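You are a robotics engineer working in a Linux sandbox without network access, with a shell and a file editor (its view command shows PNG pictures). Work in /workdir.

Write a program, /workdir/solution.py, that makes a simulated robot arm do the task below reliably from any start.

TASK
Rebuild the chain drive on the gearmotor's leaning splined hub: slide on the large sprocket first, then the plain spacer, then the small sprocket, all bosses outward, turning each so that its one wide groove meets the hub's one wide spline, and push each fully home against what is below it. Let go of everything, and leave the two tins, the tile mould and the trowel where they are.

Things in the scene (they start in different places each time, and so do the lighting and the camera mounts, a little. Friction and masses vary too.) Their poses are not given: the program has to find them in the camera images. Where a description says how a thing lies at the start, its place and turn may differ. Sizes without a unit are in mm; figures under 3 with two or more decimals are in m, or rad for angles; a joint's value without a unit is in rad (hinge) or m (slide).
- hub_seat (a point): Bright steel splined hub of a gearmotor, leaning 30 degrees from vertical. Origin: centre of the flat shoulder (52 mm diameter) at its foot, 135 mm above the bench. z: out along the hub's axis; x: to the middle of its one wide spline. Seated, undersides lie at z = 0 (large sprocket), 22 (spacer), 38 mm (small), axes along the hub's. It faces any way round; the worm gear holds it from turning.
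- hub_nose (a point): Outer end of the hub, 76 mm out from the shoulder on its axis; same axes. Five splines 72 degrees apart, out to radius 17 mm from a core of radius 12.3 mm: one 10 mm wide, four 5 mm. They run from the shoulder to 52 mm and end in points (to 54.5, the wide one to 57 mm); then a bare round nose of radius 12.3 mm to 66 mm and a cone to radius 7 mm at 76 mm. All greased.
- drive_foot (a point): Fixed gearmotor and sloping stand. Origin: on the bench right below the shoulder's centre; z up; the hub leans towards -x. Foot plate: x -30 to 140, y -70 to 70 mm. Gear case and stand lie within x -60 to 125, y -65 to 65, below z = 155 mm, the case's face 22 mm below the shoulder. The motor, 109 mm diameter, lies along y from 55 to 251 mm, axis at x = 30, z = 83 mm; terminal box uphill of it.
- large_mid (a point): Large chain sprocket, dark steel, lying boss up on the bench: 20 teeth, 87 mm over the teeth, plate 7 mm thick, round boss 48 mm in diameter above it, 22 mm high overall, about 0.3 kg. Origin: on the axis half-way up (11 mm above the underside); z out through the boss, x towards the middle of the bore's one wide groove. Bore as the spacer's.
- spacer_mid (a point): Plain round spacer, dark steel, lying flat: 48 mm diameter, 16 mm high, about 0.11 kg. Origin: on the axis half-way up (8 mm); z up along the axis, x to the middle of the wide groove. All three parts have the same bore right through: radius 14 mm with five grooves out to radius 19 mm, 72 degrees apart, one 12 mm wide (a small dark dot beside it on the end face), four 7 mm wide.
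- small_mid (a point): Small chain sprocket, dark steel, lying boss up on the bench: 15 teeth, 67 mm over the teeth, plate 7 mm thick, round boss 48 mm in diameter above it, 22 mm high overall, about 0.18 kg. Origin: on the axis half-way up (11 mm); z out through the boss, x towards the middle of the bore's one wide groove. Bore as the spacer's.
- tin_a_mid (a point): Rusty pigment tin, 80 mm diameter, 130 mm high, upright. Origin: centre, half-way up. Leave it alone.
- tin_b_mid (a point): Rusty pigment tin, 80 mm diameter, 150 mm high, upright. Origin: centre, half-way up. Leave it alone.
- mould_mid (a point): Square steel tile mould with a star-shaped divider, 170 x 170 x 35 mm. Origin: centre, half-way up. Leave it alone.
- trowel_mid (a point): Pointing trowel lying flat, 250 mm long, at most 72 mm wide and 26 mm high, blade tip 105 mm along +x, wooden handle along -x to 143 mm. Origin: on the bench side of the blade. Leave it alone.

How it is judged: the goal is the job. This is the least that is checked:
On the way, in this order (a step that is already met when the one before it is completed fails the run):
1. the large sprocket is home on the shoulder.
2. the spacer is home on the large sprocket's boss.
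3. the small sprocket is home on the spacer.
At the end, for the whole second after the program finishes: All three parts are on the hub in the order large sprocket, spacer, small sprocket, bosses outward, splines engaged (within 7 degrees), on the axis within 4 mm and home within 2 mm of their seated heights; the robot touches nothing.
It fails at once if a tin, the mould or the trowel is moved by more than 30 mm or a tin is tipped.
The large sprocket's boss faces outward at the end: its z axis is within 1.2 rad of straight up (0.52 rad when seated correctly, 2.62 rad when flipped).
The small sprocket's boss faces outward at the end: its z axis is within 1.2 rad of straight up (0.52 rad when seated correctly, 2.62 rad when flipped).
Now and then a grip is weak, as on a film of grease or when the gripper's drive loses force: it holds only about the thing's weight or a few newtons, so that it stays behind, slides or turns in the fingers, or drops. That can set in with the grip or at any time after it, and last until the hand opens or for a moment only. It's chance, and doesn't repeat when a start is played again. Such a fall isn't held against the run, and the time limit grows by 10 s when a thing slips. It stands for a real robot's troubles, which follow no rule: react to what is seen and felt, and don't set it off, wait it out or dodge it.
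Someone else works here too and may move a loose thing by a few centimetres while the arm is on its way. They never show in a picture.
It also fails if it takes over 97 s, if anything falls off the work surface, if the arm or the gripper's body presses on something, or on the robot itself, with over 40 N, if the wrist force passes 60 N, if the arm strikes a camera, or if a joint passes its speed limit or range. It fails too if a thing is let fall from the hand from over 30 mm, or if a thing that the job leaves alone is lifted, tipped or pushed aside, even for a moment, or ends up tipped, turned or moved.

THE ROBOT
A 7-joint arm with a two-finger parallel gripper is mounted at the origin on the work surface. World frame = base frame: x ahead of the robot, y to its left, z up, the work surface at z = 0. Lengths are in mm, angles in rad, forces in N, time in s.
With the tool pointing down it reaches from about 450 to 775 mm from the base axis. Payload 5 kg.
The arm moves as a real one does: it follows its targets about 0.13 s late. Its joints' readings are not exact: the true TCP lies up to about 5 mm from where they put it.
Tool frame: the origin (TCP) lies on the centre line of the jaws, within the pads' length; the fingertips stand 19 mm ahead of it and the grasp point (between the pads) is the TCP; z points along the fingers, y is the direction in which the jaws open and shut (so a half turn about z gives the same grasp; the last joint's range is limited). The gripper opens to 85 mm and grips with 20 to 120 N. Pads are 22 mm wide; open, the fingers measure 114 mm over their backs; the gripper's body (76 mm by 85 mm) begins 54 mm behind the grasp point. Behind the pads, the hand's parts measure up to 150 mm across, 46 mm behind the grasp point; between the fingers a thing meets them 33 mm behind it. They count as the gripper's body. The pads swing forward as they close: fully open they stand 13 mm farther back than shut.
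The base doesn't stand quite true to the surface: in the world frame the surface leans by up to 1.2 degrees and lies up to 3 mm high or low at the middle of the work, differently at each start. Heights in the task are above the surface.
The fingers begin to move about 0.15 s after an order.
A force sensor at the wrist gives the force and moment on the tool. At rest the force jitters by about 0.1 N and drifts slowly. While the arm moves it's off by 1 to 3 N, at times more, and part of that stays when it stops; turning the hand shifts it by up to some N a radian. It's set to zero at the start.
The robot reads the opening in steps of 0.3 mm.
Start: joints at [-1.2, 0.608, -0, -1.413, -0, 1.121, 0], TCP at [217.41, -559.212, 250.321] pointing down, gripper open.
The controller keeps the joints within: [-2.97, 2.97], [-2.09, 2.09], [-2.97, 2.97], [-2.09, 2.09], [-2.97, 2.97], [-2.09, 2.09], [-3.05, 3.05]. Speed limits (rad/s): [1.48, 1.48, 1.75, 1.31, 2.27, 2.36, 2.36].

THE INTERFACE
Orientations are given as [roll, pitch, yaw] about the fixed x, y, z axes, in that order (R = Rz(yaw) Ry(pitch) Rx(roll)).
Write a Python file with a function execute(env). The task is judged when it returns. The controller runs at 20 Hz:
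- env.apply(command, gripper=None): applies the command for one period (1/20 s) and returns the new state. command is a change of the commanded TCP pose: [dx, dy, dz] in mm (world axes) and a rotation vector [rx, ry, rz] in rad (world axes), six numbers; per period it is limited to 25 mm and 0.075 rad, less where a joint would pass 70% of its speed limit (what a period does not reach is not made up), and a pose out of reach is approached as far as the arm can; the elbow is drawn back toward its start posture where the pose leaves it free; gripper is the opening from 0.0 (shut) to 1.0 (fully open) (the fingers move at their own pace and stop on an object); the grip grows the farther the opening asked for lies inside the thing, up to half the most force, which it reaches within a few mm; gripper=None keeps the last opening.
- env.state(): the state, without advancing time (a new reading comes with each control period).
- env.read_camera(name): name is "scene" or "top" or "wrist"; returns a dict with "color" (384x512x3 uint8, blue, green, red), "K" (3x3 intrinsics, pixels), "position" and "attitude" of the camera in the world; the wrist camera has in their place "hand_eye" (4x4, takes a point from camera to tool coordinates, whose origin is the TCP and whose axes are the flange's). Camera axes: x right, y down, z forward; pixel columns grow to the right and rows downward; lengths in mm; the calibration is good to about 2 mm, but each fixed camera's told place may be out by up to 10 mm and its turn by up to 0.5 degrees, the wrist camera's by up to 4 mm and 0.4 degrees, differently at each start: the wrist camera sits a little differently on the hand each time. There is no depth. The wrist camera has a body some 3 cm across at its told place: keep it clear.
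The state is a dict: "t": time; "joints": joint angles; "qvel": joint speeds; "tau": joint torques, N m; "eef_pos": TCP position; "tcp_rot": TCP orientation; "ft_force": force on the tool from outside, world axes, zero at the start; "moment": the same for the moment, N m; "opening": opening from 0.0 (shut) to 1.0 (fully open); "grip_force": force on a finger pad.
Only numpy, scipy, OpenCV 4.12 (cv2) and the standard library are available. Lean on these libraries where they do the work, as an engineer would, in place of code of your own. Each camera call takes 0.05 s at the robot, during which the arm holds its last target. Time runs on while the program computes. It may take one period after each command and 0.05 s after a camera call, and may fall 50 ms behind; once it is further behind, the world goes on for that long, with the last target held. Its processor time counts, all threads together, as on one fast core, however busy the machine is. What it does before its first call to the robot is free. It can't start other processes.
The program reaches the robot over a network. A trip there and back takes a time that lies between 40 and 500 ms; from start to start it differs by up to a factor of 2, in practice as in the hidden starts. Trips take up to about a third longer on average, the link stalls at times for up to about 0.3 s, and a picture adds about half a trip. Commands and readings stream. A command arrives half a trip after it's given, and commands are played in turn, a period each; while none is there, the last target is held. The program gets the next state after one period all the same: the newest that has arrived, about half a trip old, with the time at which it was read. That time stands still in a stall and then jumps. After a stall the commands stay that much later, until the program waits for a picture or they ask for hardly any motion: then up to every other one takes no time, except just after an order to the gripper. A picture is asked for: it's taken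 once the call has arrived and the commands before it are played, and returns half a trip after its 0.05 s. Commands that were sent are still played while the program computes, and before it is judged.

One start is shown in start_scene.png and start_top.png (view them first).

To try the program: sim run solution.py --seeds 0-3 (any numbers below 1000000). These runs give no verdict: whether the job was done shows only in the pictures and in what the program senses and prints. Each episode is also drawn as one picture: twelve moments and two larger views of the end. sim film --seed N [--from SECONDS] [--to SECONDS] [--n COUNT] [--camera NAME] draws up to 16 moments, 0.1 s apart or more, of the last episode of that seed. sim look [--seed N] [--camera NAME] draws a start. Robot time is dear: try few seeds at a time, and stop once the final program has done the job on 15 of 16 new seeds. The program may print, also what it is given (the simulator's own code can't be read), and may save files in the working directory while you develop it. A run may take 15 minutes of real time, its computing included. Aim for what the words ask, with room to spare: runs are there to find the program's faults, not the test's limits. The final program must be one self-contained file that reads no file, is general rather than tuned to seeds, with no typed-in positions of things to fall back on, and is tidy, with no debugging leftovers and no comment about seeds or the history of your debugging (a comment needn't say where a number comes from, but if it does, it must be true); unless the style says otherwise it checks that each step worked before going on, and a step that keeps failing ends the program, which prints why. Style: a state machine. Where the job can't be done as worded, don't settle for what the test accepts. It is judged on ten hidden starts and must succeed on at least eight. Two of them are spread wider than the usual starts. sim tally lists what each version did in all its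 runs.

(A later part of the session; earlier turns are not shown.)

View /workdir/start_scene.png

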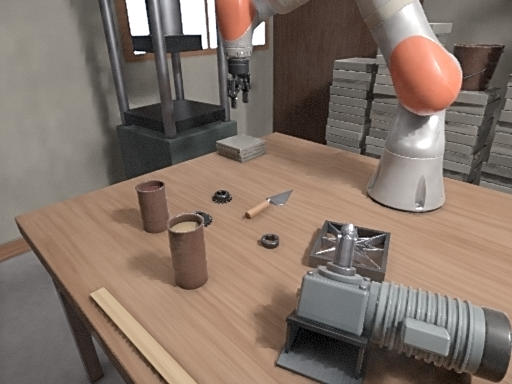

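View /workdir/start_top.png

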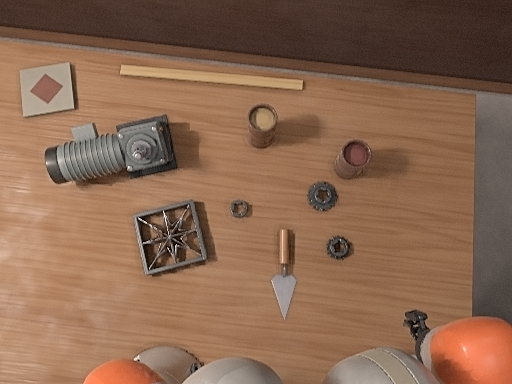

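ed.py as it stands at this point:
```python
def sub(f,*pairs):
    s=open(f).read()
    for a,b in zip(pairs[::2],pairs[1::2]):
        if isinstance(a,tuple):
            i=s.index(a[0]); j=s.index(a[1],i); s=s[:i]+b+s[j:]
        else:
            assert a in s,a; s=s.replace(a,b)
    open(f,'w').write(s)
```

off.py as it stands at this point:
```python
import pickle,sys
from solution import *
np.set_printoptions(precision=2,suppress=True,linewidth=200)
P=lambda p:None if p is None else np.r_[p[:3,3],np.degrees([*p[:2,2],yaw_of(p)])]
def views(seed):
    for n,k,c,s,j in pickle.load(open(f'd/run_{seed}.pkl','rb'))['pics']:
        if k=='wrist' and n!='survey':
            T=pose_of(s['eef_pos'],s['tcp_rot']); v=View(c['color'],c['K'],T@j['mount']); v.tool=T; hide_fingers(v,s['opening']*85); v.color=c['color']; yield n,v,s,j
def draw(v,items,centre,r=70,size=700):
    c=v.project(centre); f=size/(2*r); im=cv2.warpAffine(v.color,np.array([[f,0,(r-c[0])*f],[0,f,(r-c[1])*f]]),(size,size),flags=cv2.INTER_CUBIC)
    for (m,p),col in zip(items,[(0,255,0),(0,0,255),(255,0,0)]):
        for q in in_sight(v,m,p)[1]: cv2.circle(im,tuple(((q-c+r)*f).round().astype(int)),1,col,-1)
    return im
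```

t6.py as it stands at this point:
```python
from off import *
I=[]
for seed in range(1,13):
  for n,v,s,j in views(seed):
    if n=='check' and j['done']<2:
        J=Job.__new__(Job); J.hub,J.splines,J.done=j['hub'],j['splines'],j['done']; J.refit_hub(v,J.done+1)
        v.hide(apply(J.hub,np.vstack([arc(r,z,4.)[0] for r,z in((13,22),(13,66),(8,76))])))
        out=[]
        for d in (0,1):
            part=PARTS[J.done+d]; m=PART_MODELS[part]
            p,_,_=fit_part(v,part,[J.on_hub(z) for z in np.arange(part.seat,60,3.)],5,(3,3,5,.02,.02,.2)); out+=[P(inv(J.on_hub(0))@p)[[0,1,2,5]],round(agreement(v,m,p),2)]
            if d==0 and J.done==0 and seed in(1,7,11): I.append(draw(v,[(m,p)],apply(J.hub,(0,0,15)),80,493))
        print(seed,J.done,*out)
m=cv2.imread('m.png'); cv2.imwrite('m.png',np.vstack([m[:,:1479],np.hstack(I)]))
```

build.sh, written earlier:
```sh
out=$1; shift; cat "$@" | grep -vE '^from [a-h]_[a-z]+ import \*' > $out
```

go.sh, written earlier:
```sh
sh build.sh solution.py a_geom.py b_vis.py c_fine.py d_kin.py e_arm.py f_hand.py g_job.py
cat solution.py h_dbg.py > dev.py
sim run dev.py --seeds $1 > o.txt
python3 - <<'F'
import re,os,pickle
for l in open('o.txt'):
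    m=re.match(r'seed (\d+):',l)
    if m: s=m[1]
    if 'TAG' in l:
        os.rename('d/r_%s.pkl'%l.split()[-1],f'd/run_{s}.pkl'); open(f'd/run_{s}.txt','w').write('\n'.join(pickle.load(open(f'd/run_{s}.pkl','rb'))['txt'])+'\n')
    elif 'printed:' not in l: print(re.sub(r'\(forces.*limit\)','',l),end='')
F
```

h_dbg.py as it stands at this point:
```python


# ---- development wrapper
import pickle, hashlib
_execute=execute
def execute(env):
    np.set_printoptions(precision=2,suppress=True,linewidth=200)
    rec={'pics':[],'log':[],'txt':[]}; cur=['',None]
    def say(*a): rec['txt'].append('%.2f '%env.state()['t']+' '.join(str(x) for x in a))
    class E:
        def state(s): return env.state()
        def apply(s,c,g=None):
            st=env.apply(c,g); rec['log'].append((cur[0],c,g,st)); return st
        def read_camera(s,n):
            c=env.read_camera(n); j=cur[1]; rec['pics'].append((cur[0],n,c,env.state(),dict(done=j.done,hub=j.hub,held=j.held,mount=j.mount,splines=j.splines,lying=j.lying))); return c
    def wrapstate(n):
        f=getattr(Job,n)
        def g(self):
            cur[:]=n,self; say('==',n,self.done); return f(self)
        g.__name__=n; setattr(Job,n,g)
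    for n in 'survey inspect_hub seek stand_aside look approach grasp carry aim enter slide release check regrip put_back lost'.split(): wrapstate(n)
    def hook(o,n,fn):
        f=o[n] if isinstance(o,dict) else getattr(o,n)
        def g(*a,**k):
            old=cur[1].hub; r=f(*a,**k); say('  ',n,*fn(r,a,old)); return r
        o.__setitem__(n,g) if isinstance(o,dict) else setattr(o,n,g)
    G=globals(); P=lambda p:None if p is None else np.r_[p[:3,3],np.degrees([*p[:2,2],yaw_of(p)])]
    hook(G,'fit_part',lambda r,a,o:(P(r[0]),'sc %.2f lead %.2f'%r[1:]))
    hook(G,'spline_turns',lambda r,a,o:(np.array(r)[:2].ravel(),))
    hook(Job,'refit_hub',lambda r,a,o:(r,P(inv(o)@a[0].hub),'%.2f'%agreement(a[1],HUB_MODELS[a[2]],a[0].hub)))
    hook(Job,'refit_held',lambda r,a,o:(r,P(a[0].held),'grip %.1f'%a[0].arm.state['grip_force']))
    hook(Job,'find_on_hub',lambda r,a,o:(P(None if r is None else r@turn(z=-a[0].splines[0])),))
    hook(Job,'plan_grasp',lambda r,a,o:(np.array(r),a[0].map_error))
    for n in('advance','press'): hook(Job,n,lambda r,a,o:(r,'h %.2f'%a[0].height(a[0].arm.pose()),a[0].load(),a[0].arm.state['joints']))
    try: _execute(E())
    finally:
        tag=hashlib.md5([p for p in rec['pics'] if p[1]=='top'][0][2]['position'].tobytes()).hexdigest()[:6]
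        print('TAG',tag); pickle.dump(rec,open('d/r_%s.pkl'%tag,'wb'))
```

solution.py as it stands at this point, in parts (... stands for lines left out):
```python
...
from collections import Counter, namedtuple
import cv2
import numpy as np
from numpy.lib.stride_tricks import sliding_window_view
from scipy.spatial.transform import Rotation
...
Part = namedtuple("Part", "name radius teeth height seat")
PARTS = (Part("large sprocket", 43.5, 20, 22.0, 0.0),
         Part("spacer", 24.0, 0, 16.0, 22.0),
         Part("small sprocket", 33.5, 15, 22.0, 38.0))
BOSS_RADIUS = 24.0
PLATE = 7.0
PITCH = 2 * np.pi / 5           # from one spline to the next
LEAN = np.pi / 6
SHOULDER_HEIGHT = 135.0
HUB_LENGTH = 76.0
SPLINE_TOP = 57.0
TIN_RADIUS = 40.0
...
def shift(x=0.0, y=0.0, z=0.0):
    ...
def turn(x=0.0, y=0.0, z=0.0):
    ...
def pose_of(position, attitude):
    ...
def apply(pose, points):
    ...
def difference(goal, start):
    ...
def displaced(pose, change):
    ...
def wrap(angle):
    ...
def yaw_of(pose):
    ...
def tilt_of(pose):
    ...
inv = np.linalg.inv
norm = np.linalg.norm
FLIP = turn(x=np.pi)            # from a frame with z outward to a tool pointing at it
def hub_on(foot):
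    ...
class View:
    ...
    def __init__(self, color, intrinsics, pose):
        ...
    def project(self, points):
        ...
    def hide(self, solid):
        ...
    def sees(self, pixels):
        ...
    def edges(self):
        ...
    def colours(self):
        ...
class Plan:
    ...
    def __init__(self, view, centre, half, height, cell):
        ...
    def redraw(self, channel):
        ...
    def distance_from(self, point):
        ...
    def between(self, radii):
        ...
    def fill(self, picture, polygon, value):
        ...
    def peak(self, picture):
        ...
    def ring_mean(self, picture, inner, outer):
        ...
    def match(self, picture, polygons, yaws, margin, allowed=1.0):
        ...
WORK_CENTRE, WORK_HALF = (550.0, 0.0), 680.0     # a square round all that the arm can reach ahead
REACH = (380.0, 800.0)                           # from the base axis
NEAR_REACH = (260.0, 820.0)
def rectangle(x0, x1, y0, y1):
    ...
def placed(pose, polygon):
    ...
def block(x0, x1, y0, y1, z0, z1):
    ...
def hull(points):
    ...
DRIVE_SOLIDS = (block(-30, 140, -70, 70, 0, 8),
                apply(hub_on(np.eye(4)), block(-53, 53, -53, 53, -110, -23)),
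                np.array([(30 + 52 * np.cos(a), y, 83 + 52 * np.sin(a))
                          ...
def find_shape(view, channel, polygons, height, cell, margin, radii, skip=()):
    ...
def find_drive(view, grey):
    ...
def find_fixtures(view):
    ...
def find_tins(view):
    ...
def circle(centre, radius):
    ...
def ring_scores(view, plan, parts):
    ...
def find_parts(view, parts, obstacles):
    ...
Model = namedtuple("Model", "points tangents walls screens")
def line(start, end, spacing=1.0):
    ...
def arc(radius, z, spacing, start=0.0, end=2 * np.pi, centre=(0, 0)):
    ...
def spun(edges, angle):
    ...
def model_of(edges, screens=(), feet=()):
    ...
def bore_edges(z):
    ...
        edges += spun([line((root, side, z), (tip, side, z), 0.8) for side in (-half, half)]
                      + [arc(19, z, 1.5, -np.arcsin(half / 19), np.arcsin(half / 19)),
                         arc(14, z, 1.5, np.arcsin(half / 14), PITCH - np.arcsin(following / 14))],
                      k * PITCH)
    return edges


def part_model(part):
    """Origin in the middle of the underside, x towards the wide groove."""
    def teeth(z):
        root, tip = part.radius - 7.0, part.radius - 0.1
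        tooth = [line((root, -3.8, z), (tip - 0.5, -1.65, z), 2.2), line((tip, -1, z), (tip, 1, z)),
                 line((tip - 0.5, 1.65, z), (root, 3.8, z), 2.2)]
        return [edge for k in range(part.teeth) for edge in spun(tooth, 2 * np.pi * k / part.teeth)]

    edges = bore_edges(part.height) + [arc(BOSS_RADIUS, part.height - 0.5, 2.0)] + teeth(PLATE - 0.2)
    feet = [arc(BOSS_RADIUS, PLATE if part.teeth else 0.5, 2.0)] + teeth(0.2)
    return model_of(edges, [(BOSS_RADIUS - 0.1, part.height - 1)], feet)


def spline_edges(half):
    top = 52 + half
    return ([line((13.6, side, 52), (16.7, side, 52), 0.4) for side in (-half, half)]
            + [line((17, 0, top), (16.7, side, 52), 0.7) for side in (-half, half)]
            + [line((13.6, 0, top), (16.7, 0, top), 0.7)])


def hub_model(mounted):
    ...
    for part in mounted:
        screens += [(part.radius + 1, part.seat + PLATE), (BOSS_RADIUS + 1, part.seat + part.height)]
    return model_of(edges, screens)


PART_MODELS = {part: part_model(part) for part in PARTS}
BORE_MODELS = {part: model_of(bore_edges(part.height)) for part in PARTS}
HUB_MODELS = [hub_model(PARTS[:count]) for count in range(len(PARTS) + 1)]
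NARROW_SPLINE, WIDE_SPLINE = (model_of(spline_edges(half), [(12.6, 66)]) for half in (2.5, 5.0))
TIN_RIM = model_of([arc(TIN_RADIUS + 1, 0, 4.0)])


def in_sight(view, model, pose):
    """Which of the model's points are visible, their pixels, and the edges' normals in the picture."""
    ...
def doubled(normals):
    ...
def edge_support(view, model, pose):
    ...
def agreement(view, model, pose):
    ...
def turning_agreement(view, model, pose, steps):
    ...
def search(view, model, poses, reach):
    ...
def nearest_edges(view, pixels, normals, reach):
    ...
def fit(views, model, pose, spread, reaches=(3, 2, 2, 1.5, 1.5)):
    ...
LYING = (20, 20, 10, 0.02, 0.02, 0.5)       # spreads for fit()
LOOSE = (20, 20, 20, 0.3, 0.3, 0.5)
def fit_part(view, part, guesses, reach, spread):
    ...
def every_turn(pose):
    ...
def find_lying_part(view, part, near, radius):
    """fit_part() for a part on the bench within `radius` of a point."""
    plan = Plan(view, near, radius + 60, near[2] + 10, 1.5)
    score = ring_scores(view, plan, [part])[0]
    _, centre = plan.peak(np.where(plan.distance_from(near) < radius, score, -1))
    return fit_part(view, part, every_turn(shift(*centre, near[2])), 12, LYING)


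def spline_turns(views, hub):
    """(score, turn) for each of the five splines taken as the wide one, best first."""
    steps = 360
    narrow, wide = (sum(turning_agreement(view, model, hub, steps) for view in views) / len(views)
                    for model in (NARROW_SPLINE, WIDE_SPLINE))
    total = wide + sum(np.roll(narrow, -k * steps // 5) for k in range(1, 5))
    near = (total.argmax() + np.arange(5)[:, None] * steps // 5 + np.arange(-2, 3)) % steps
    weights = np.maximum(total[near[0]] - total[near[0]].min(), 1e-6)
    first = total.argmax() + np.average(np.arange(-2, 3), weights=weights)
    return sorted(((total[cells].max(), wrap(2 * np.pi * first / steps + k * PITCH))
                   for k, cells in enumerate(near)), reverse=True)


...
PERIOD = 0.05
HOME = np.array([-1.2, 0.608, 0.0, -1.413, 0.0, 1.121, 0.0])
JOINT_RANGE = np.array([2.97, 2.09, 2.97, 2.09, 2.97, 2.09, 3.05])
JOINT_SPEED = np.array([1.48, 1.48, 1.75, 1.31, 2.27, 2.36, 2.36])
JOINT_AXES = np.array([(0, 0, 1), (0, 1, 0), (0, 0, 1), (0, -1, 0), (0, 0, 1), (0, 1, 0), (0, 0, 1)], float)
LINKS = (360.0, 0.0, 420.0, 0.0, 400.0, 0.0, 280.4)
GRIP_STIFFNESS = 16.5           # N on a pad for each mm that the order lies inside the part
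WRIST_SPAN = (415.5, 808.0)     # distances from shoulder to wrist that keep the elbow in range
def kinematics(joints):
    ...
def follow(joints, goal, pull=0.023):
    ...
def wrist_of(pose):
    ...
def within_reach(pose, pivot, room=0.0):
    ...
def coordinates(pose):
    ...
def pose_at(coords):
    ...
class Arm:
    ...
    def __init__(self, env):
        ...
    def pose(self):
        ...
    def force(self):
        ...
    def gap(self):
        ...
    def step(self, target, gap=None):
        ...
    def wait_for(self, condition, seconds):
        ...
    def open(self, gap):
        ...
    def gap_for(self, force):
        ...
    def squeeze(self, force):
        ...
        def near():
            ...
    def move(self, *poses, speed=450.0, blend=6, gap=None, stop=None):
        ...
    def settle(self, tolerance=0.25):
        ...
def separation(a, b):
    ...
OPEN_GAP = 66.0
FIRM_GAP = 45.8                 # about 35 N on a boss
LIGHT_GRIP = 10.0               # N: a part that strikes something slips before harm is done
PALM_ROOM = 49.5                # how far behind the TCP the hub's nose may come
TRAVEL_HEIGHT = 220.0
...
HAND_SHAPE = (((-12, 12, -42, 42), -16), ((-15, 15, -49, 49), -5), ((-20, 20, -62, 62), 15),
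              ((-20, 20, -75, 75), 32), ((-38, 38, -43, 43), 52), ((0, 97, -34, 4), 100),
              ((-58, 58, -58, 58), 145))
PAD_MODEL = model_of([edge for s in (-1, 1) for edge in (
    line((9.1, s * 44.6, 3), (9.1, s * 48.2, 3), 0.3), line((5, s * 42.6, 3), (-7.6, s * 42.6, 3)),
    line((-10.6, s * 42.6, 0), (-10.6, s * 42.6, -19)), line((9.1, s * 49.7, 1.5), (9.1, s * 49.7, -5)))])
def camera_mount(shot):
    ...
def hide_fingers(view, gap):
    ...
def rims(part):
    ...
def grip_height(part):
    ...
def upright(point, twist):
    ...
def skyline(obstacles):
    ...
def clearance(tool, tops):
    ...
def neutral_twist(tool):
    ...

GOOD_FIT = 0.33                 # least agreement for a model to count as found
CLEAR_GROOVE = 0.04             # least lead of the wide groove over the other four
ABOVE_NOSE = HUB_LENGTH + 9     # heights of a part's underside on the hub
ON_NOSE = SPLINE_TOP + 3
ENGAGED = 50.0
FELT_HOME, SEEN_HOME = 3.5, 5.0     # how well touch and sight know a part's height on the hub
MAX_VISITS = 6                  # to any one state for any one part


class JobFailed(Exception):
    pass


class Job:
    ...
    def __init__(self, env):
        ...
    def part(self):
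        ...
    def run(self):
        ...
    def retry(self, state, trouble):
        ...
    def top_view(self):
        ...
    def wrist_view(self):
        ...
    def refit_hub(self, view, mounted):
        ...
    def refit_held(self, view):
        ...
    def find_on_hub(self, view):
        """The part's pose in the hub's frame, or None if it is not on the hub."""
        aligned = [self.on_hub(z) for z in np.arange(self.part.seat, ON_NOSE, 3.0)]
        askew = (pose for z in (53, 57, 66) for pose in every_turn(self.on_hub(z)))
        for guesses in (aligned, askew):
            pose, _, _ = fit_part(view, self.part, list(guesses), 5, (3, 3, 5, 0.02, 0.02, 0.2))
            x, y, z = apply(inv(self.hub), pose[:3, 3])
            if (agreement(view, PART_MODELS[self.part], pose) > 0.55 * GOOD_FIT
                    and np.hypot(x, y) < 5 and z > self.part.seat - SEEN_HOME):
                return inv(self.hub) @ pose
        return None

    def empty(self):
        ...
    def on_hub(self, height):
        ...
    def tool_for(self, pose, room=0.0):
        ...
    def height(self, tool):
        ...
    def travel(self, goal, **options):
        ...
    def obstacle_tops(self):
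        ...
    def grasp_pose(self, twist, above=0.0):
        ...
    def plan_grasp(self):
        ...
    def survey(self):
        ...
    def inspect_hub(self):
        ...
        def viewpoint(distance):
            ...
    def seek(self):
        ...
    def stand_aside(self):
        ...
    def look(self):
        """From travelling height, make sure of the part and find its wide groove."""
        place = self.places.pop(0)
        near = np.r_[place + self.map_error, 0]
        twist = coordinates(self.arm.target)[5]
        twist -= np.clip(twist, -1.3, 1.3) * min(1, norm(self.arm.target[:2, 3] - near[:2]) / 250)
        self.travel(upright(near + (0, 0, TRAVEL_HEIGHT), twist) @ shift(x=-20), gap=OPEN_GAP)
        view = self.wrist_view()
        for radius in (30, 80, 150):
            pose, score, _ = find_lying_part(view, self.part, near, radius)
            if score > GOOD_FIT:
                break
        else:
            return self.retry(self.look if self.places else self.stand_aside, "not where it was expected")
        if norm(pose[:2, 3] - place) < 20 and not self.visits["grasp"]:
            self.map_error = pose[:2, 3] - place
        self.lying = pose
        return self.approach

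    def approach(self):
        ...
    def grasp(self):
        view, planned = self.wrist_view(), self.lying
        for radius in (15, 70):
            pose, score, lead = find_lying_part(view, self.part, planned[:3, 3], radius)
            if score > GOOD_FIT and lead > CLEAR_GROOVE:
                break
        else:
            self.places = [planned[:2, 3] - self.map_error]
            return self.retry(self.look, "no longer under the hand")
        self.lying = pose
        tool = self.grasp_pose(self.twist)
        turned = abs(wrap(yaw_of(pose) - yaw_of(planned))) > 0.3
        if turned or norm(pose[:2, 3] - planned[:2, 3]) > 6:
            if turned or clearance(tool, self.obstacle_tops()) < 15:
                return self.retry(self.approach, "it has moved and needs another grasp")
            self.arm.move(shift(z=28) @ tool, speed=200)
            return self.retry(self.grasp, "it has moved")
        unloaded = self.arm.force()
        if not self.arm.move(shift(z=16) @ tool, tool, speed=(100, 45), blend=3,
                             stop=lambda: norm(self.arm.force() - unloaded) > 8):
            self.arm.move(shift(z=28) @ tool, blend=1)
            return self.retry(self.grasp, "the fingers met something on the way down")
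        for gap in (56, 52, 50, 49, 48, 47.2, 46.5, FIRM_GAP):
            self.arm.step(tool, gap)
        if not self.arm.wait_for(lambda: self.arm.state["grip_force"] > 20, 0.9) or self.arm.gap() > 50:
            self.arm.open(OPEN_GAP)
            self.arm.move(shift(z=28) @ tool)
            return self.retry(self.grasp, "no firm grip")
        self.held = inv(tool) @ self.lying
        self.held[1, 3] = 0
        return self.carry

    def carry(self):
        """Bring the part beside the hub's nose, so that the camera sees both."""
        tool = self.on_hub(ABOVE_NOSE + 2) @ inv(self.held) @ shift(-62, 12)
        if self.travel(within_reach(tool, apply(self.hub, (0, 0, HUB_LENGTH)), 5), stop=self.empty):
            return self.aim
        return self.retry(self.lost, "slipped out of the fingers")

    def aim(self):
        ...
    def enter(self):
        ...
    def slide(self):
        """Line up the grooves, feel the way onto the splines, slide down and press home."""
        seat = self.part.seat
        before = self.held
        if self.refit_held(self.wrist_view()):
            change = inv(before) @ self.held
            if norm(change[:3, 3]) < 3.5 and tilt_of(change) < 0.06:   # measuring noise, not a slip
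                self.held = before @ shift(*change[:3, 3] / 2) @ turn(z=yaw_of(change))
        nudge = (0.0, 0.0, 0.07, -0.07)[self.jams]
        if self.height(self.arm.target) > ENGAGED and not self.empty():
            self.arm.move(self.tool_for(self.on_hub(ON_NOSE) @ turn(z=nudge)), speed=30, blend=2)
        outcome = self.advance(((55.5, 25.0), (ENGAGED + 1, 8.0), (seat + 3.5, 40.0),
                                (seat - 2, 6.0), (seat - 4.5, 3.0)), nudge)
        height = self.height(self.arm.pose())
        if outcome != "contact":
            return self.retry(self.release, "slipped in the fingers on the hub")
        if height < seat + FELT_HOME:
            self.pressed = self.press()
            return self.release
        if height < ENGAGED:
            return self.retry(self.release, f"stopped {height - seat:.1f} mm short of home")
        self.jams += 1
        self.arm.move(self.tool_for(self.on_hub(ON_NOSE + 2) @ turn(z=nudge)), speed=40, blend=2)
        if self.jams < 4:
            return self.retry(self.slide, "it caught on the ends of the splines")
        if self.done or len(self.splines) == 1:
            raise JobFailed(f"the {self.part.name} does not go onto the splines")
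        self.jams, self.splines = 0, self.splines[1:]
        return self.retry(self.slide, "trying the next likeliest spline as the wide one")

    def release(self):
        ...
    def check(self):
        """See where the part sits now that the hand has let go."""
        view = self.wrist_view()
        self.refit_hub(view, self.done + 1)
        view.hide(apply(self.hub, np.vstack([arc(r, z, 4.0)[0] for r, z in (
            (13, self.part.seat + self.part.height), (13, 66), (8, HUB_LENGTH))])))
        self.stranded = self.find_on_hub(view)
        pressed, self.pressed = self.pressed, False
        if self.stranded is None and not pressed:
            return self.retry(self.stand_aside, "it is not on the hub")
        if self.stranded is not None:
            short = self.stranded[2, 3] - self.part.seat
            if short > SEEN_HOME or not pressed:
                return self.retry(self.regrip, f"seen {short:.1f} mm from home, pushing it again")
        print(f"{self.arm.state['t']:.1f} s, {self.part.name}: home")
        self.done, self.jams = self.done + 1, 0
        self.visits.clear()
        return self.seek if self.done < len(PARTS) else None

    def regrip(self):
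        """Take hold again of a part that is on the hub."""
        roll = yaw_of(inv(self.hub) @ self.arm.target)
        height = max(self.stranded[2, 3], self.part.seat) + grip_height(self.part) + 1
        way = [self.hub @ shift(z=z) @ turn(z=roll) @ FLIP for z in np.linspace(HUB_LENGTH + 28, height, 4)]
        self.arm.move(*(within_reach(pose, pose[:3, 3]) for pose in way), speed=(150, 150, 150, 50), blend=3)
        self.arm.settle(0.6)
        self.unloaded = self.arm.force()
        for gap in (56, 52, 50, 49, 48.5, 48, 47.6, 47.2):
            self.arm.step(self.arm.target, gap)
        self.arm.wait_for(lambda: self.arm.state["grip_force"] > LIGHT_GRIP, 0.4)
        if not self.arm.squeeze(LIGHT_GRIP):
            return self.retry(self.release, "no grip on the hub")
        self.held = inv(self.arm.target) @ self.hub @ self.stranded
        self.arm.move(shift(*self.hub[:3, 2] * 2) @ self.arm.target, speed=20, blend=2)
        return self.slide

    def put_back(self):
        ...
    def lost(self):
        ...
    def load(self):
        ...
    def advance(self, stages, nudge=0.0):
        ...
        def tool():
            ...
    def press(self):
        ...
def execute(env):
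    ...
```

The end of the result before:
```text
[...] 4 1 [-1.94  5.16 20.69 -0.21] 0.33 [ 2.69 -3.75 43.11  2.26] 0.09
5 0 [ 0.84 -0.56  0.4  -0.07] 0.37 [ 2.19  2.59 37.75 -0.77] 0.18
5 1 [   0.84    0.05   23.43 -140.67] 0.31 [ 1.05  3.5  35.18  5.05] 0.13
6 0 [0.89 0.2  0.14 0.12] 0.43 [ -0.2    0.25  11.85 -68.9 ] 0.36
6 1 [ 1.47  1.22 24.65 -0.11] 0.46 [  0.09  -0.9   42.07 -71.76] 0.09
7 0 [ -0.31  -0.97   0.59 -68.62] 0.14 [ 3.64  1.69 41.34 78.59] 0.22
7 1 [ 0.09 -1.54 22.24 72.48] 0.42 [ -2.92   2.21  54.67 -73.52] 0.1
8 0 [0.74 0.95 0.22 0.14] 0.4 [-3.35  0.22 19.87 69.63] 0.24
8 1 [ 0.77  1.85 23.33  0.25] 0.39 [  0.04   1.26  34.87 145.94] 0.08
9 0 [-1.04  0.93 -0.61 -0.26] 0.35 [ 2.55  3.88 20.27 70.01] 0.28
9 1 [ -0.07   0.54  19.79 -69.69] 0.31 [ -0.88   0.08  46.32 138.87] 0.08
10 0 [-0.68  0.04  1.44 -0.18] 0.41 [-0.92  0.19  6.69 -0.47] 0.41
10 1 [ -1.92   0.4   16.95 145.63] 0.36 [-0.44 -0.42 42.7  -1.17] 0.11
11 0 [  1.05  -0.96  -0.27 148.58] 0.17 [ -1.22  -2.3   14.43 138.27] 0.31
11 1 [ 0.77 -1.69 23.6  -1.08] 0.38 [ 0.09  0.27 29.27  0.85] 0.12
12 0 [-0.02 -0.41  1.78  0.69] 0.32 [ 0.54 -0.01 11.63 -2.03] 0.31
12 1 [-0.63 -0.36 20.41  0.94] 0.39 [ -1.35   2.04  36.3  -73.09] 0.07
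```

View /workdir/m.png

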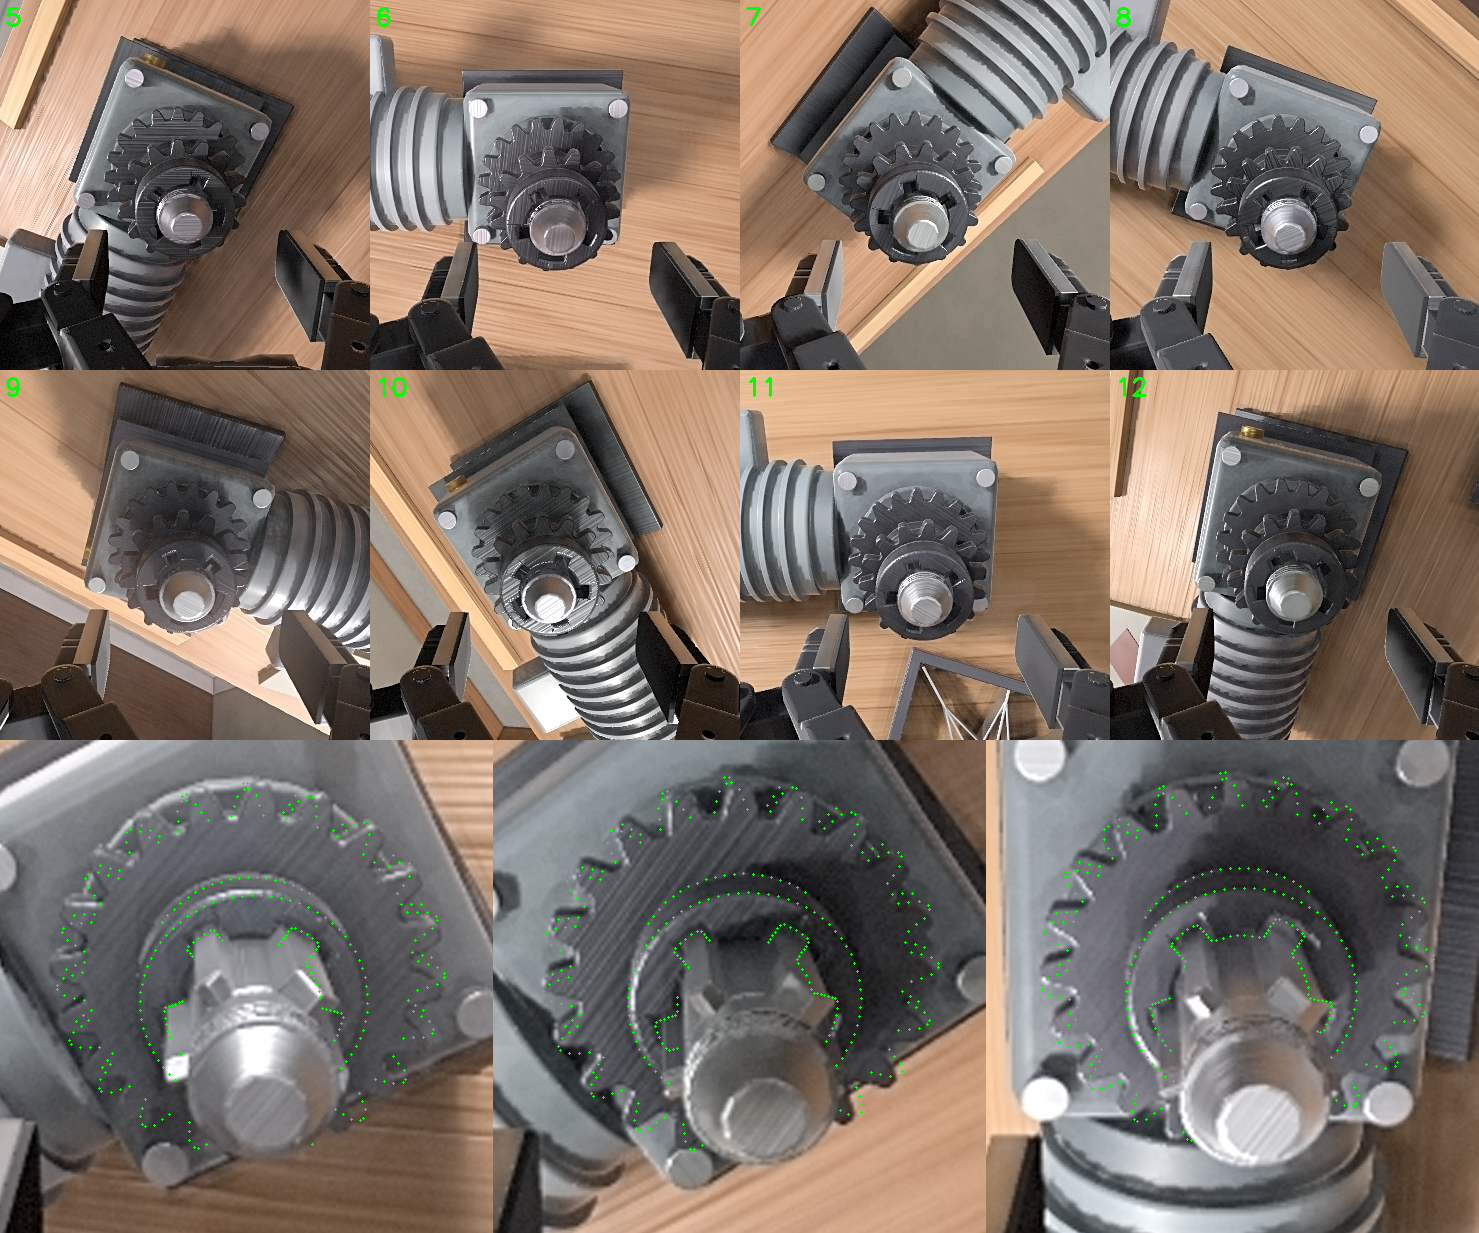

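```bash
cd /workdir; python3 - <<'E'
from ed import sub
sub('g_job.py',
("        aligned = [self.on_hub(z)","    def empty"),'''        part, model = self.part, PART_MODELS[self.part]

        def hide_hub(*rings):
            view.hide(apply(self.hub, np.vstack([arc(radius, z, 4.0)[0] for radius, z in rings])))

        hide_hub((11, 70), (8, HUB_LENGTH))
        guesses = [pose for z in (52, 56, 61) for pose in every_turn(self.on_hub(z))]
        perched, score, lead = fit_part(view, part, guesses, 8, LOOSE)
        perched = inv(self.hub) @ perched
        if (score > 1.2 * GOOD_FIT and lead > CLEAR_GROOVE
                and norm(perched[:2, 3]) < 6 and perched[2, 3] > ENGAGED - 3):
            return perched
        if part.seat + part.height < SPLINE_TOP:
            hide_hub((14, part.seat + part.height), (17, 53))
        hide_hub((13, part.seat + part.height), (13, 66))
        # The lowest guesses put the part's face where the face below it is, in case it is absent.
        heights = part.seat + np.add.outer((0, -part.height), (-2, 0, 2)).ravel()
        seated = search(view, model, [self.on_hub(z) @ turn(z=play)
                                      for z in heights for play in (-0.04, 0, 0.04)], 4)[1]
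        seated = fit([view], model, seated, (2, 2, 2, 0.01, 0.01, 0.05))
        height = (inv(self.hub) @ seated)[2, 3]
        if agreement(view, model, seated) > 0.55 * GOOD_FIT and height > part.seat - SEEN_HOME:
            return inv(self.hub) @ self.on_hub(height)
        return None

''',
("        view.hide(apply(self.hub, np.vstack([arc(r, z, 4.0)[0] for r, z in (\n","        self.stranded = self.find"),"",
("        before = self.held\n        if self.refit_held(self.wrist_view()):","        outcome = self.advance(((55.5"),'''        nudge = JAM_TURNS[self.jams]
        if self.height(self.arm.target) > ENGAGED:
            before = self.held
            self.refit_held(self.wrist_view())
            if self.empty():
                return self.retry(self.release, "slipped out of the fingers on the hub")
            change = inv(before) @ self.held
            if norm(change[:3, 3]) < 3.5 and tilt_of(change) < 0.06:   # measuring noise, not a slip
                self.held = before @ shift(*change[:3, 3] / 2) @ turn(z=yaw_of(change))
            elif norm(change[:2, 3]) > 3.5 or tilt_of(change) > 0.1 or change[2, 3] < -6:
                return self.retry(self.release, "slipped in the fingers on the hub")
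            self.arm.move(self.tool_for(self.on_hub(ON_NOSE) @ turn(z=nudge)), speed=30, blend=2)
''',
"MAX_VISITS =","JAM_TURNS = (0.0, 0.0, 0.1, -0.1)   # tried one after another if it catches on the splines\nMAX_VISITS =",
"self.jams < 4","self.jams < len(JAM_TURNS)",
"self.jams, self.splines = 0, self.splines[1:]\n",'self.jams, self.splines, self.visits["slide"] = 0, self.splines[1:], 0\n',
"        self.arm.move(shift(*self.hub[:3, 2] * 2) @ self.arm.target, speed=20, blend=2)\n",
"""        if self.stranded[2, 3] > ENGAGED - 3:
            lifted = shift(*self.hub[:3, 2] * max(0, ON_NOSE + 1 - self.stranded[2, 3])) @ self.arm.target
            self.arm.move(within_reach(lifted, lifted[:3, 3]), speed=30, blend=2)
""",
"            self.arm.step(tool, gap)\n","            self.arm.step(shift(z=0.15 * max(0, 48 - gap)) @ tool, gap)     # the pads swing forward\n")
sub('h_dbg.py',"            st=env.apply(c,g);","""            if g is not None: S['g']=g
            S['n']+=1
            for i in INJ:
                if cur[1] and (cur[0],cur[1].done)==i[:2] and S['n']>=i[2]:
                    INJ.remove(i); S['left'],S['gap']=i[4]+1,i[3]/85; print('%.1f INJECT'%env.state()['t'],i); break
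            if S['left']: S['left']-=1; g=S['gap'] if S['left'] else S['g']
            st=env.apply(c,g);""","cur[:]=n,self;","cur[:]=n,self; S['n']=0;","    class E:","    S=dict(g=1,n=0,left=0); INJ=eval(open('inj.txt').read())\n    class E:",
"    try: _execute","""    for i in INJ:
        if i[0]=='spline':
            st=G['spline_turns']; G['spline_turns']=lambda *a,i=i:(lambda r:[(r[0][0],r[0][1]+i[1]),(0,r[0][1])]+r[2:])(st(*a))
    try: _execute""")
E
sh build.sh solution.py a_geom.py b_vis.py c_fine.py d_kin.py e_arm.py f_hand.py g_job.py
cat > t6.py <<'E'
from off import *
for seed in range(1,13):
  out=[]
  for d in (0,1):
   for n,v,s,j in views(seed):
    if n=='check' and j['done']+d<3:
        J=Job.__new__(Job); J.hub,J.splines,J.done=j['hub'],j['splines'],j['done']+d; J.refit_hub(v,J.done+1)
        p=J.find_on_hub(v); out.append(None if p is None else float(round(p[2,3]-J.part.seat,1)))
  print(seed,out)
E
python3 t6.py
echo "[('carry',0,22,52,3),('carry',1,22,52,3),('carry',2,22,52,3)]" > inj.txt; sh go.sh 13-14
echo "[('enter',0,22,52,3),('slide',1,5,52,3),('aim',2,0,52,3)]" > inj.txt; sh go.sh 15-16
```

```text
1 [1.1, -1.6, 1.4, None, None]
2 [-0.0, 0.8, 1.3, None, None]
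3 [1.6, 2.1, 0.6, None, None]
4 [0.6, 0.7, 2.4, -3.1, None]
5 [0.4, -0.4, -0.4, None, None]
6 [0.2, 2.4, 0.9, None, None]
7 [-0.0, 1.6, -1.3, None, None]
8 [0.2, 1.1, 1.4, None, None]
9 [1.5, 2.3, 0.4, None, None]
10 [1.4, 2.2, -1.6, None, None]
11 [-0.1, 2.1, 0.6, None, None]
12 [1.4, 2.6, 0.8, None, None]
seed 13: ran (73.78 s, 1.79 s of it while the program computed)
  peaks : {'wrist_N': 26.31, 'joint_speed': 0.59}; upsets: ['large was moved 32 mm at 6.6 s']
    11.2 INJECT ('carry', 0, 22, 52, 3)
    11.7 s, large sprocket: slipped out of the fingers
    28.6 s, large sprocket: home
    35.6 INJECT ('carry', 1, 22, 52, 3)
    36.1 s, spacer: slipped out of the fingers
    52.0 s, spacer: home
    58.7 INJECT ('carry', 2, 22, 52, 3)
    59.2 s, small sprocket: slipped out of the fingers
    72.3 s, small sprocket: home
    All three parts are home.
seed 14: ran (61.34 s, 2.34 s of it while the program computed)
  peaks : {'wrist_N': 22.42, 'joint_speed': 0.58}
    10.9 INJECT ('carry', 0, 22, 52, 3)
    11.5 s, large sprocket: slipped out of the fingers
    27.1 s, large sprocket: home
    34.8 INJECT ('carry', 1, 22, 52, 3)
    35.4 s, spacer: slipped out of the fingers
    37.0 s, spacer: it is not on the hub
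    42.2 s, spacer: not where it was expected
    47.3 s, spacer: not where it was expected
    49.8 s, spacer: not where it was expected
    54.8 s, spacer: not where it was expected
    59.8 s, spacer: not where it was expected
    Stopped: 'look' keeps failing for the spacer: not where it was expected
seed 13 drawn, picture: /workdir/pics/film_43_13.png
seed 14 drawn, picture: /workdir/pics/film_43_14.png
2 run
seed 15: ran (53.87 s, 2.0 s of it while the program computed)
  peaks : {'wrist_N': 20.13, 'joint_speed': 0.59}
    17.2 INJECT ('enter', 0, 22, 52, 3)
    17.7 s, large sprocket: slipped out of the fingers over the hub
    18.9 s, large sprocket: seen 0.6 mm from home, pushing it again
    23.3 s, large sprocket: home
    35.5 INJECT ('slide', 1, 5, 52, 3)
    36.0 s, spacer: slipped in the fingers on the hub
    37.6 s, spacer: seen 2.1 mm from home, pushing it again
    41.3 s, spacer: home
    48.0 INJECT ('aim', 2, 0, 52, 3)
    48.6 s, small sprocket: slipped out of the fingers
    49.8 s, small sprocket: it is not on the hub
    Stopped: there is no room for the hand round the small sprocket
seed 16: ran (74.66 s, 2.58 s of it while the program computed)
  peaks : {'wrist_N': 23.22, 'joint_speed': 0.58}; upsets: ['large was moved 20 mm at 2.3 s']
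    16.0 INJECT ('enter', 0, 22, 52, 3)
    16.6 s, large sprocket: slipped out of the fingers over the hub
    18.1 s, large sprocket: seen 1.0 mm from home, pushing it again
    21.7 s, large sprocket: home
    36.2 INJECT ('slide', 1, 5, 52, 3)
    36.7 s, spacer: slipped in the fingers on the hub
    38.1 s, spacer: seen 1.4 mm from home, pushing it again
    42.2 s, spacer: home
    51.9 INJECT ('aim', 2, 0, 52, 3)
    52.6 s, small sprocket: slipped out of the fingers
    53.8 s, small sprocket: it is not on the hub
    58.7 s, small sprocket: not where it was expected
    60.6 s, small sprocket: not where it was expected
    63.9 s, small sprocket: not where it was expected
    68.2 s, small sprocket: not where it was expected
    73.1 s, small sprocket: not where it was expected
    Stopped: 'look' keeps failing for the small sprocket: not where it was expected
seed 15 drawn, picture: /workdir/pics/film_45_15.png
seed 16 drawn, picture: /workdir/pics/film_45_16.png
2 run
```

```bash
cd /workdir; python3 - <<'E'
import cv2,numpy as np,pickle
R=[]
for s,f,t in((14,43,37),(15,45,49.9),(16,45,53.9)):
    p=pickle.load(open(f'd/run_{s}.pkl','rb'))['pics']; a=[c['color'] for n,k,c,st,j in p if st['t']>t-.6][:3]
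    R.append(np.hstack(a))
cv2.imwrite('m.png',np.vstack(R))
E
tail -5 d/run_15.txt
```

View /workdir/m.png

```text
50.73 == seek 2
51.10 == look 2
52.43    fit_part [535.5  178.93   8.97  -0.78   0.29  -1.81] sc 0.46 lead 0.17
52.43 == approach 2
52.48    plan_grasp [ -1.9  -17.84] [ 1.1 -2.7]
```

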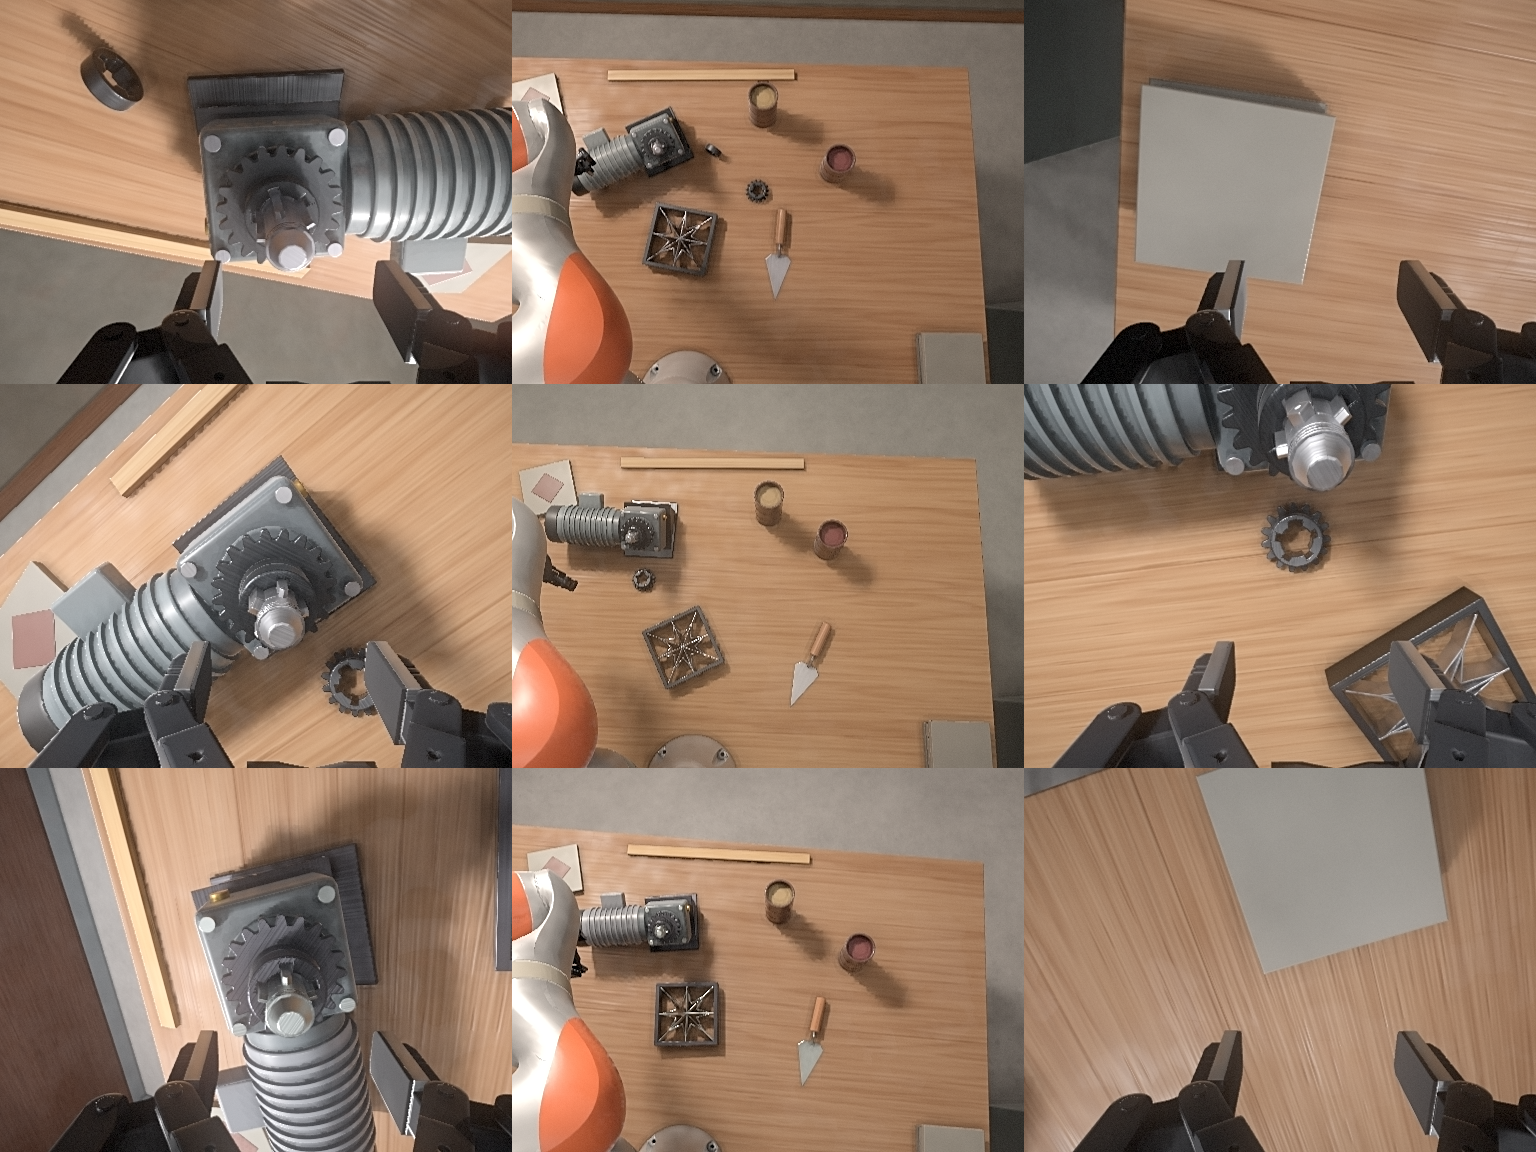

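```bash
cd /workdir; python3 - <<'E'
from ed import sub
sub('b_vis.py',('def part_model','def spline_edges'),'''def tooth_edges(part, z):
    root, tip = part.radius - 7.0, part.radius - 0.1
    tooth = [line((root, -3.8, z), (tip - 0.5, -1.65, z), 2.2), line((tip, -1, z), (tip, 1, z)),
             line((tip - 0.5, 1.65, z), (root, 3.8, z), 2.2)]
    return [edge for k in range(part.teeth) for edge in spun(tooth, 2 * np.pi * k / part.teeth)]


def part_model(part):
    """Origin in the middle of the underside, x towards the wide groove."""
    edges = (bore_edges(part.height) + [arc(BOSS_RADIUS, part.height - 0.5, 2.0)]
             + tooth_edges(part, PLATE - 0.2))
    feet = [arc(BOSS_RADIUS, PLATE if part.teeth else 0.5, 2.0)] + tooth_edges(part, 0.2)
    return model_of(edges, [(BOSS_RADIUS - 0.1, part.height - 1)], feet)


def overturned_model(part):
    """A sprocket that stands on its boss."""
    return model_of(bore_edges(part.height) + tooth_edges(part, part.height - 0.2), (),
                    tooth_edges(part, part.height - PLATE))


''',"HUB_MODELS =","OVERTURNED_MODELS = {part: overturned_model(part) for part in PARTS if part.teeth}\nHUB_MODELS =")
sub('c_fine.py',"def spline_turns",'''def overturned(view, part, pose):
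    """Whether a sprocket found near this pose is better explained as lying boss down."""
    if not part.teeth:
        return False
    model = OVERTURNED_MODELS[part]
    other = fit([view], model, search(view, model, [pose @ shift(z=z) for z in range(-15, 4, 3)], 20)[1], LYING)
    return agreement(view, model, other) > max(GOOD_FIT, agreement(view, PART_MODELS[part], pose) + 0.12)


def spline_turns''')
sub('g_job.py',
"""        if norm(pose[:2, 3] - place) < 20""","""        if self.visits["carry"] and overturned(view, self.part, pose):
            raise JobFailed(f"the {self.part.name} has landed boss down and cannot be turned over")
        if norm(pose[:2, 3] - place) < 20""",
("        if self.travel(within_reach(tool, apply(self.hub, (0, 0, HUB","    def aim"),'''
        def failing():
            rising = norm(self.arm.target[:2, 3] - self.lying[:2, 3]) < 60
            return self.empty() or (rising and self.arm.state["grip_force"] < 0.6 * LIGHT_GRIP)

        if self.travel(within_reach(tool, apply(self.hub, (0, 0, HUB_LENGTH)), 5), stop=failing):
            return self.aim
        self.arm.settle(5.0)
        if self.empty():
            return self.retry(self.lost, "slipped out of the fingers")
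        return self.retry(self.put_back, "the grip has gone weak")

''')
E
sh build.sh solution.py a_geom.py b_vis.py c_fine.py d_kin.py e_arm.py f_hand.py g_job.py
cat > t7.py <<'E'
from off import *
for seed in range(1,17):
  o=[]
  for n,v,s,j in views(seed):
    if n=='look' and j['done']!=1:
        part=PARTS[j['done']]; p,sc,l=find_lying_part(v,part,np.r_[apply(v.tool,(20,0,0))[:2],0],80)
        if sc<.3: continue
        m=OVERTURNED_MODELS[part]; q=fit([v],m,search(v,m,[p@shift(z=z) for z in range(-15,4,3)],20)[1],LYING)
        o+=['%.2f/%.2f'%(agreement(v,m,q)-agreement(v,PART_MODELS[part],p),agreement(v,model_of([arc(24,21.5,2.)]),p))]
  print(seed,*o)
E
python3 t7.py
echo "[('spline',0.15),('carry',1,38,47.95,6),('carry',2,38,47.8,12)]" > inj.txt; sh go.sh 17
echo "[('spline',1.2566),('carry',1,8,47.8,30)]" > inj.txt; sh go.sh 18; grep -hE "advance|refit_held" d/run_1[78].txt
```

```text
1 -0.14/0.61 -0.15/0.59
2 -0.23/0.70 -0.20/0.55
3 -0.20/0.63 -0.21/0.60 -0.23/0.64
4 -0.27/0.62 -0.22/0.56 -0.24/0.60
5 -0.18/0.70 -0.19/0.59
6 -0.29/0.60 -0.24/0.57
7 -0.25/0.68 -0.20/0.57
8 -0.25/0.61 -0.28/0.57 -0.22/0.60
9 -0.20/0.52 -0.16/0.54
10 -0.26/0.60 -0.25/0.60 -0.19/0.58
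11 -0.30/0.73 -0.21/0.57
12 -0.19/0.70 -0.19/0.58
13 -0.22/0.69 -0.16/0.61 -0.21/0.61 -0.13/0.62
14 -0.18/0.62 -0.27/0.72
15 -0.12/0.58 -0.10/0.44 -0.19/0.60
16 -0.22/0.64 -0.20/0.51
seed 17: ran (75.59 s, 1.6 s of it while the program computed)
  peaks : {'wrist_N': 27.89, 'joint_speed': 0.58}
    18.2 s, large sprocket: it caught on the ends of the splines
    20.3 s, large sprocket: it caught on the ends of the splines
    22.1 s, large sprocket: it caught on the ends of the splines
    27.6 s, large sprocket: home
    36.0 INJECT ('carry', 1, 38, 47.95, 6)
    42.2 s, spacer: it caught on the ends of the splines
    44.1 s, spacer: it caught on the ends of the splines
    45.7 s, spacer: it caught on the ends of the splines
    51.6 s, spacer: home
    63.5 s, small sprocket: it caught on the ends of the splines
    65.4 s, small sprocket: it caught on the ends of the splines
    67.2 s, small sprocket: it caught on the ends of the splines
    69.2 s, small sprocket: stopped 11.1 mm short of home
    70.4 s, small sprocket: seen -1.5 mm from home, pushing it again
    74.1 s, small sprocket: home
    All three parts are home.
seed 17 drawn, picture: /workdir/pics/film_46_17.png
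1 run
seed 18: stopped at 49.07 s: the force at the wrist passed 60 N (49.07 s, 1.48 s of it while the program computed)
  peaks : {'wrist_N': 60.34, 'joint_speed': 0.59}; upsets: ['large was moved 35 mm at 8.2 s']
    13.4 s, large sprocket: slipped out of the fingers
    25.2 s, large sprocket: it caught on the ends of the splines
    27.1 s, large sprocket: it caught on the ends of the splines
    28.8 s, large sprocket: it caught on the ends of the splines
    30.5 s, large sprocket: trying the next likeliest spline as the wide one
    37.0 s, large sprocket: home
    43.4 INJECT ('carry', 1, 8, 47.8, 30)
    44.3 s, spacer: the grip has gone weak
seed 18 drawn, picture: /workdir/pics/film_47_18.png
1 run
13.81    refit_held True [ -0.37   0.25  27.17   0.37   0.41 -22.81] grip 31.3
16.12    advance arrived h 62.34 [-0.04  0.57  0.13] [-0.04  0.43  0.09 -1.9   0.16  0.3   1.74]
16.76    refit_held True [ -0.29   0.29  26.9    0.26   0.43 -22.79] grip 11.2
17.89    advance contact h 52.12 [-0.08 -0.49 15.23] [-0.05  0.46  0.1  -1.89  0.14  0.28  1.75]
18.71    refit_held True [ -0.07   0.25  26.35  -0.     0.61 -21.78] grip 11.2
19.96    advance contact h 51.88 [-0.52 -0.5  16.28] [-0.06  0.46  0.11 -1.89  0.13  0.28  1.75]
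20.73    refit_held True [  0.07   0.28  25.79  -0.11   0.46 -20.92] grip 11.7
21.80    advance contact h 53.13 [-3.9   0.05 22.55] [-0.08  0.46  0.14 -1.89  0.08  0.28  1.67]
22.56    refit_held True [  0.     0.02  25.54   0.27   1.36 -20.59] grip 12.7
26.07    advance contact h -0.46 [ 1.5  -1.41 15.6 ] [-0.04  0.59  0.11 -1.83  0.11  0.21  1.84]
37.30    refit_held True [ 0.03  0.56 20.37  0.08 -1.   34.1 ] grip 33.6
39.44    advance arrived h 62.54 [-0.03 -0.21 -0.02] [-0.05  0.45  0.09 -1.92  0.26  0.25  0.64]
40.76    refit_held True [ 0.77  0.41 19.2  -0.86 -0.76 34.19] grip 9.9
41.90    advance contact h 52.89 [-0.78  0.18 15.36] [-0.07  0.47  0.12 -1.91  0.21  0.23  0.69]
42.74    refit_held True [ 0.94  0.36 18.13 -0.86 -0.96 34.95] grip 10.1
43.79    advance contact h 53.17 [ 1.   -1.   13.05] [-0.09  0.47  0.14 -1.91  0.17  0.23  0.7 ]
44.57    refit_held True [-0.28  0.46 19.48  0.4  -0.23 35.73] grip 10.2
45.47    advance contact h 53.96 [-2.93 -0.38 17.51] [-0.12  0.47  0.17 -1.91  0.12  0.23  0.64]
46.18    refit_held True [-0.52  0.45 19.07  1.28 -0.25 35.79] grip 10.5
49.72    advance contact h 21.67 [ 0.79  1.86 13.95] [-0.08  0.55  0.14 -1.87  0.14  0.19  0.82]
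58.80    refit_held True [ -0.48  -0.32  26.63   0.65   1.71 124.78] grip 33.1
60.97    advance arrived h 62.49 [-1.33  1.54  0.86] [-0.13  0.43  0.2  -1.93 -0.06  0.23 -0.63]
62.10    refit_held True [ -0.19  -0.52  26.18   0.13   2.11 124.76] grip 10.0
63.19    advance contact h 52.51 [-0.27  6.12 13.28] [-0.1   0.46  0.17 -1.92 -0.03  0.22 -0.66]
63.99    refit_held True [ -0.32  -0.73  25.77   1.19   2.83 125.43] grip 10.1
65.13    advance contact h 52.44 [-1.04  5.82 15.42] [-0.09  0.46  0.16 -1.92 -0.01  0.22 -0.69]
65.92    refit_held True [ -0.26  -0.68  25.45   1.33   2.63 125.84] grip 10.3
66.92    advance contact h 53.65 [-2.43  4.89 19.63] [-0.11  0.46  0.18 -1.92 -0.03  0.22 -0.79]
67.71    refit_held True [ -0.39  -0.88  25.32   1.19   3.51 126.48] grip 10.7
69.15    advance contact h 49.14 [-1.75  6.63  1.94] [-0.06  0.46  0.12 -1.92  0.06  0.21 -0.67]
72.10    advance contact h 36.53 [-1.45  1.68  7.75] [-0.08  0.49  0.15 -1.89  0.08  0.24 -0.7 ]
21.00    refit_held True [  0.04   0.05  25.61   1.48   0.05 135.27] grip 31.7
23.17    advance arrived h 62.67 [-0.49  0.79 -0.42] [ 0.3   0.39  0.06 -2.   -0.76  0.28  0.79]
23.93    refit_held True [  0.14   0.    25.24   1.08   0.3  135.29] grip 10.7
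24.92    advance contact h 53.88 [2.2  4.4  8.36] [ 0.33  0.42  0.01 -1.99 -0.75  0.25  0.78]
25.74    refit_held True [ -0.59  -0.09  25.06   3.85   0.46 135.47] grip 10.6
26.82    advance contact h 53.27 [0.49 5.24 7.88] [ 0.39  0.42 -0.05 -1.99 -0.66  0.24  0.7 ]
27.62    refit_held True [ -0.89  -0.12  24.79   5.48   0.61 135.7 ] grip 10.7
28.52    advance contact h 55.22 [0.9  5.98 7.93] [ 0.58  0.42 -0.28 -2.05 -0.72  0.1   0.69]
29.29    refit_held True [ -1.15  -0.12  24.66   6.75   0.61 135.82] grip 10.8
30.27    advance contact h 54.32 [-3.52  3.72 12.92] [ 0.67  0.44 -0.37 -2.04 -0.58  0.1   0.78]
31.05    refit_held True [ -1.67  -0.16  24.42   7.7    0.64 135.01] grip 10.7
35.42    advance contact h 0.96 [-2.16  0.68 22.29] [ 0.78  0.63 -0.51 -1.92 -0.1   0.16  1.57]
46.62    refit_held False [  0.31   0.    19.49  -1.13   0.94 -68.16] grip 0.0
```

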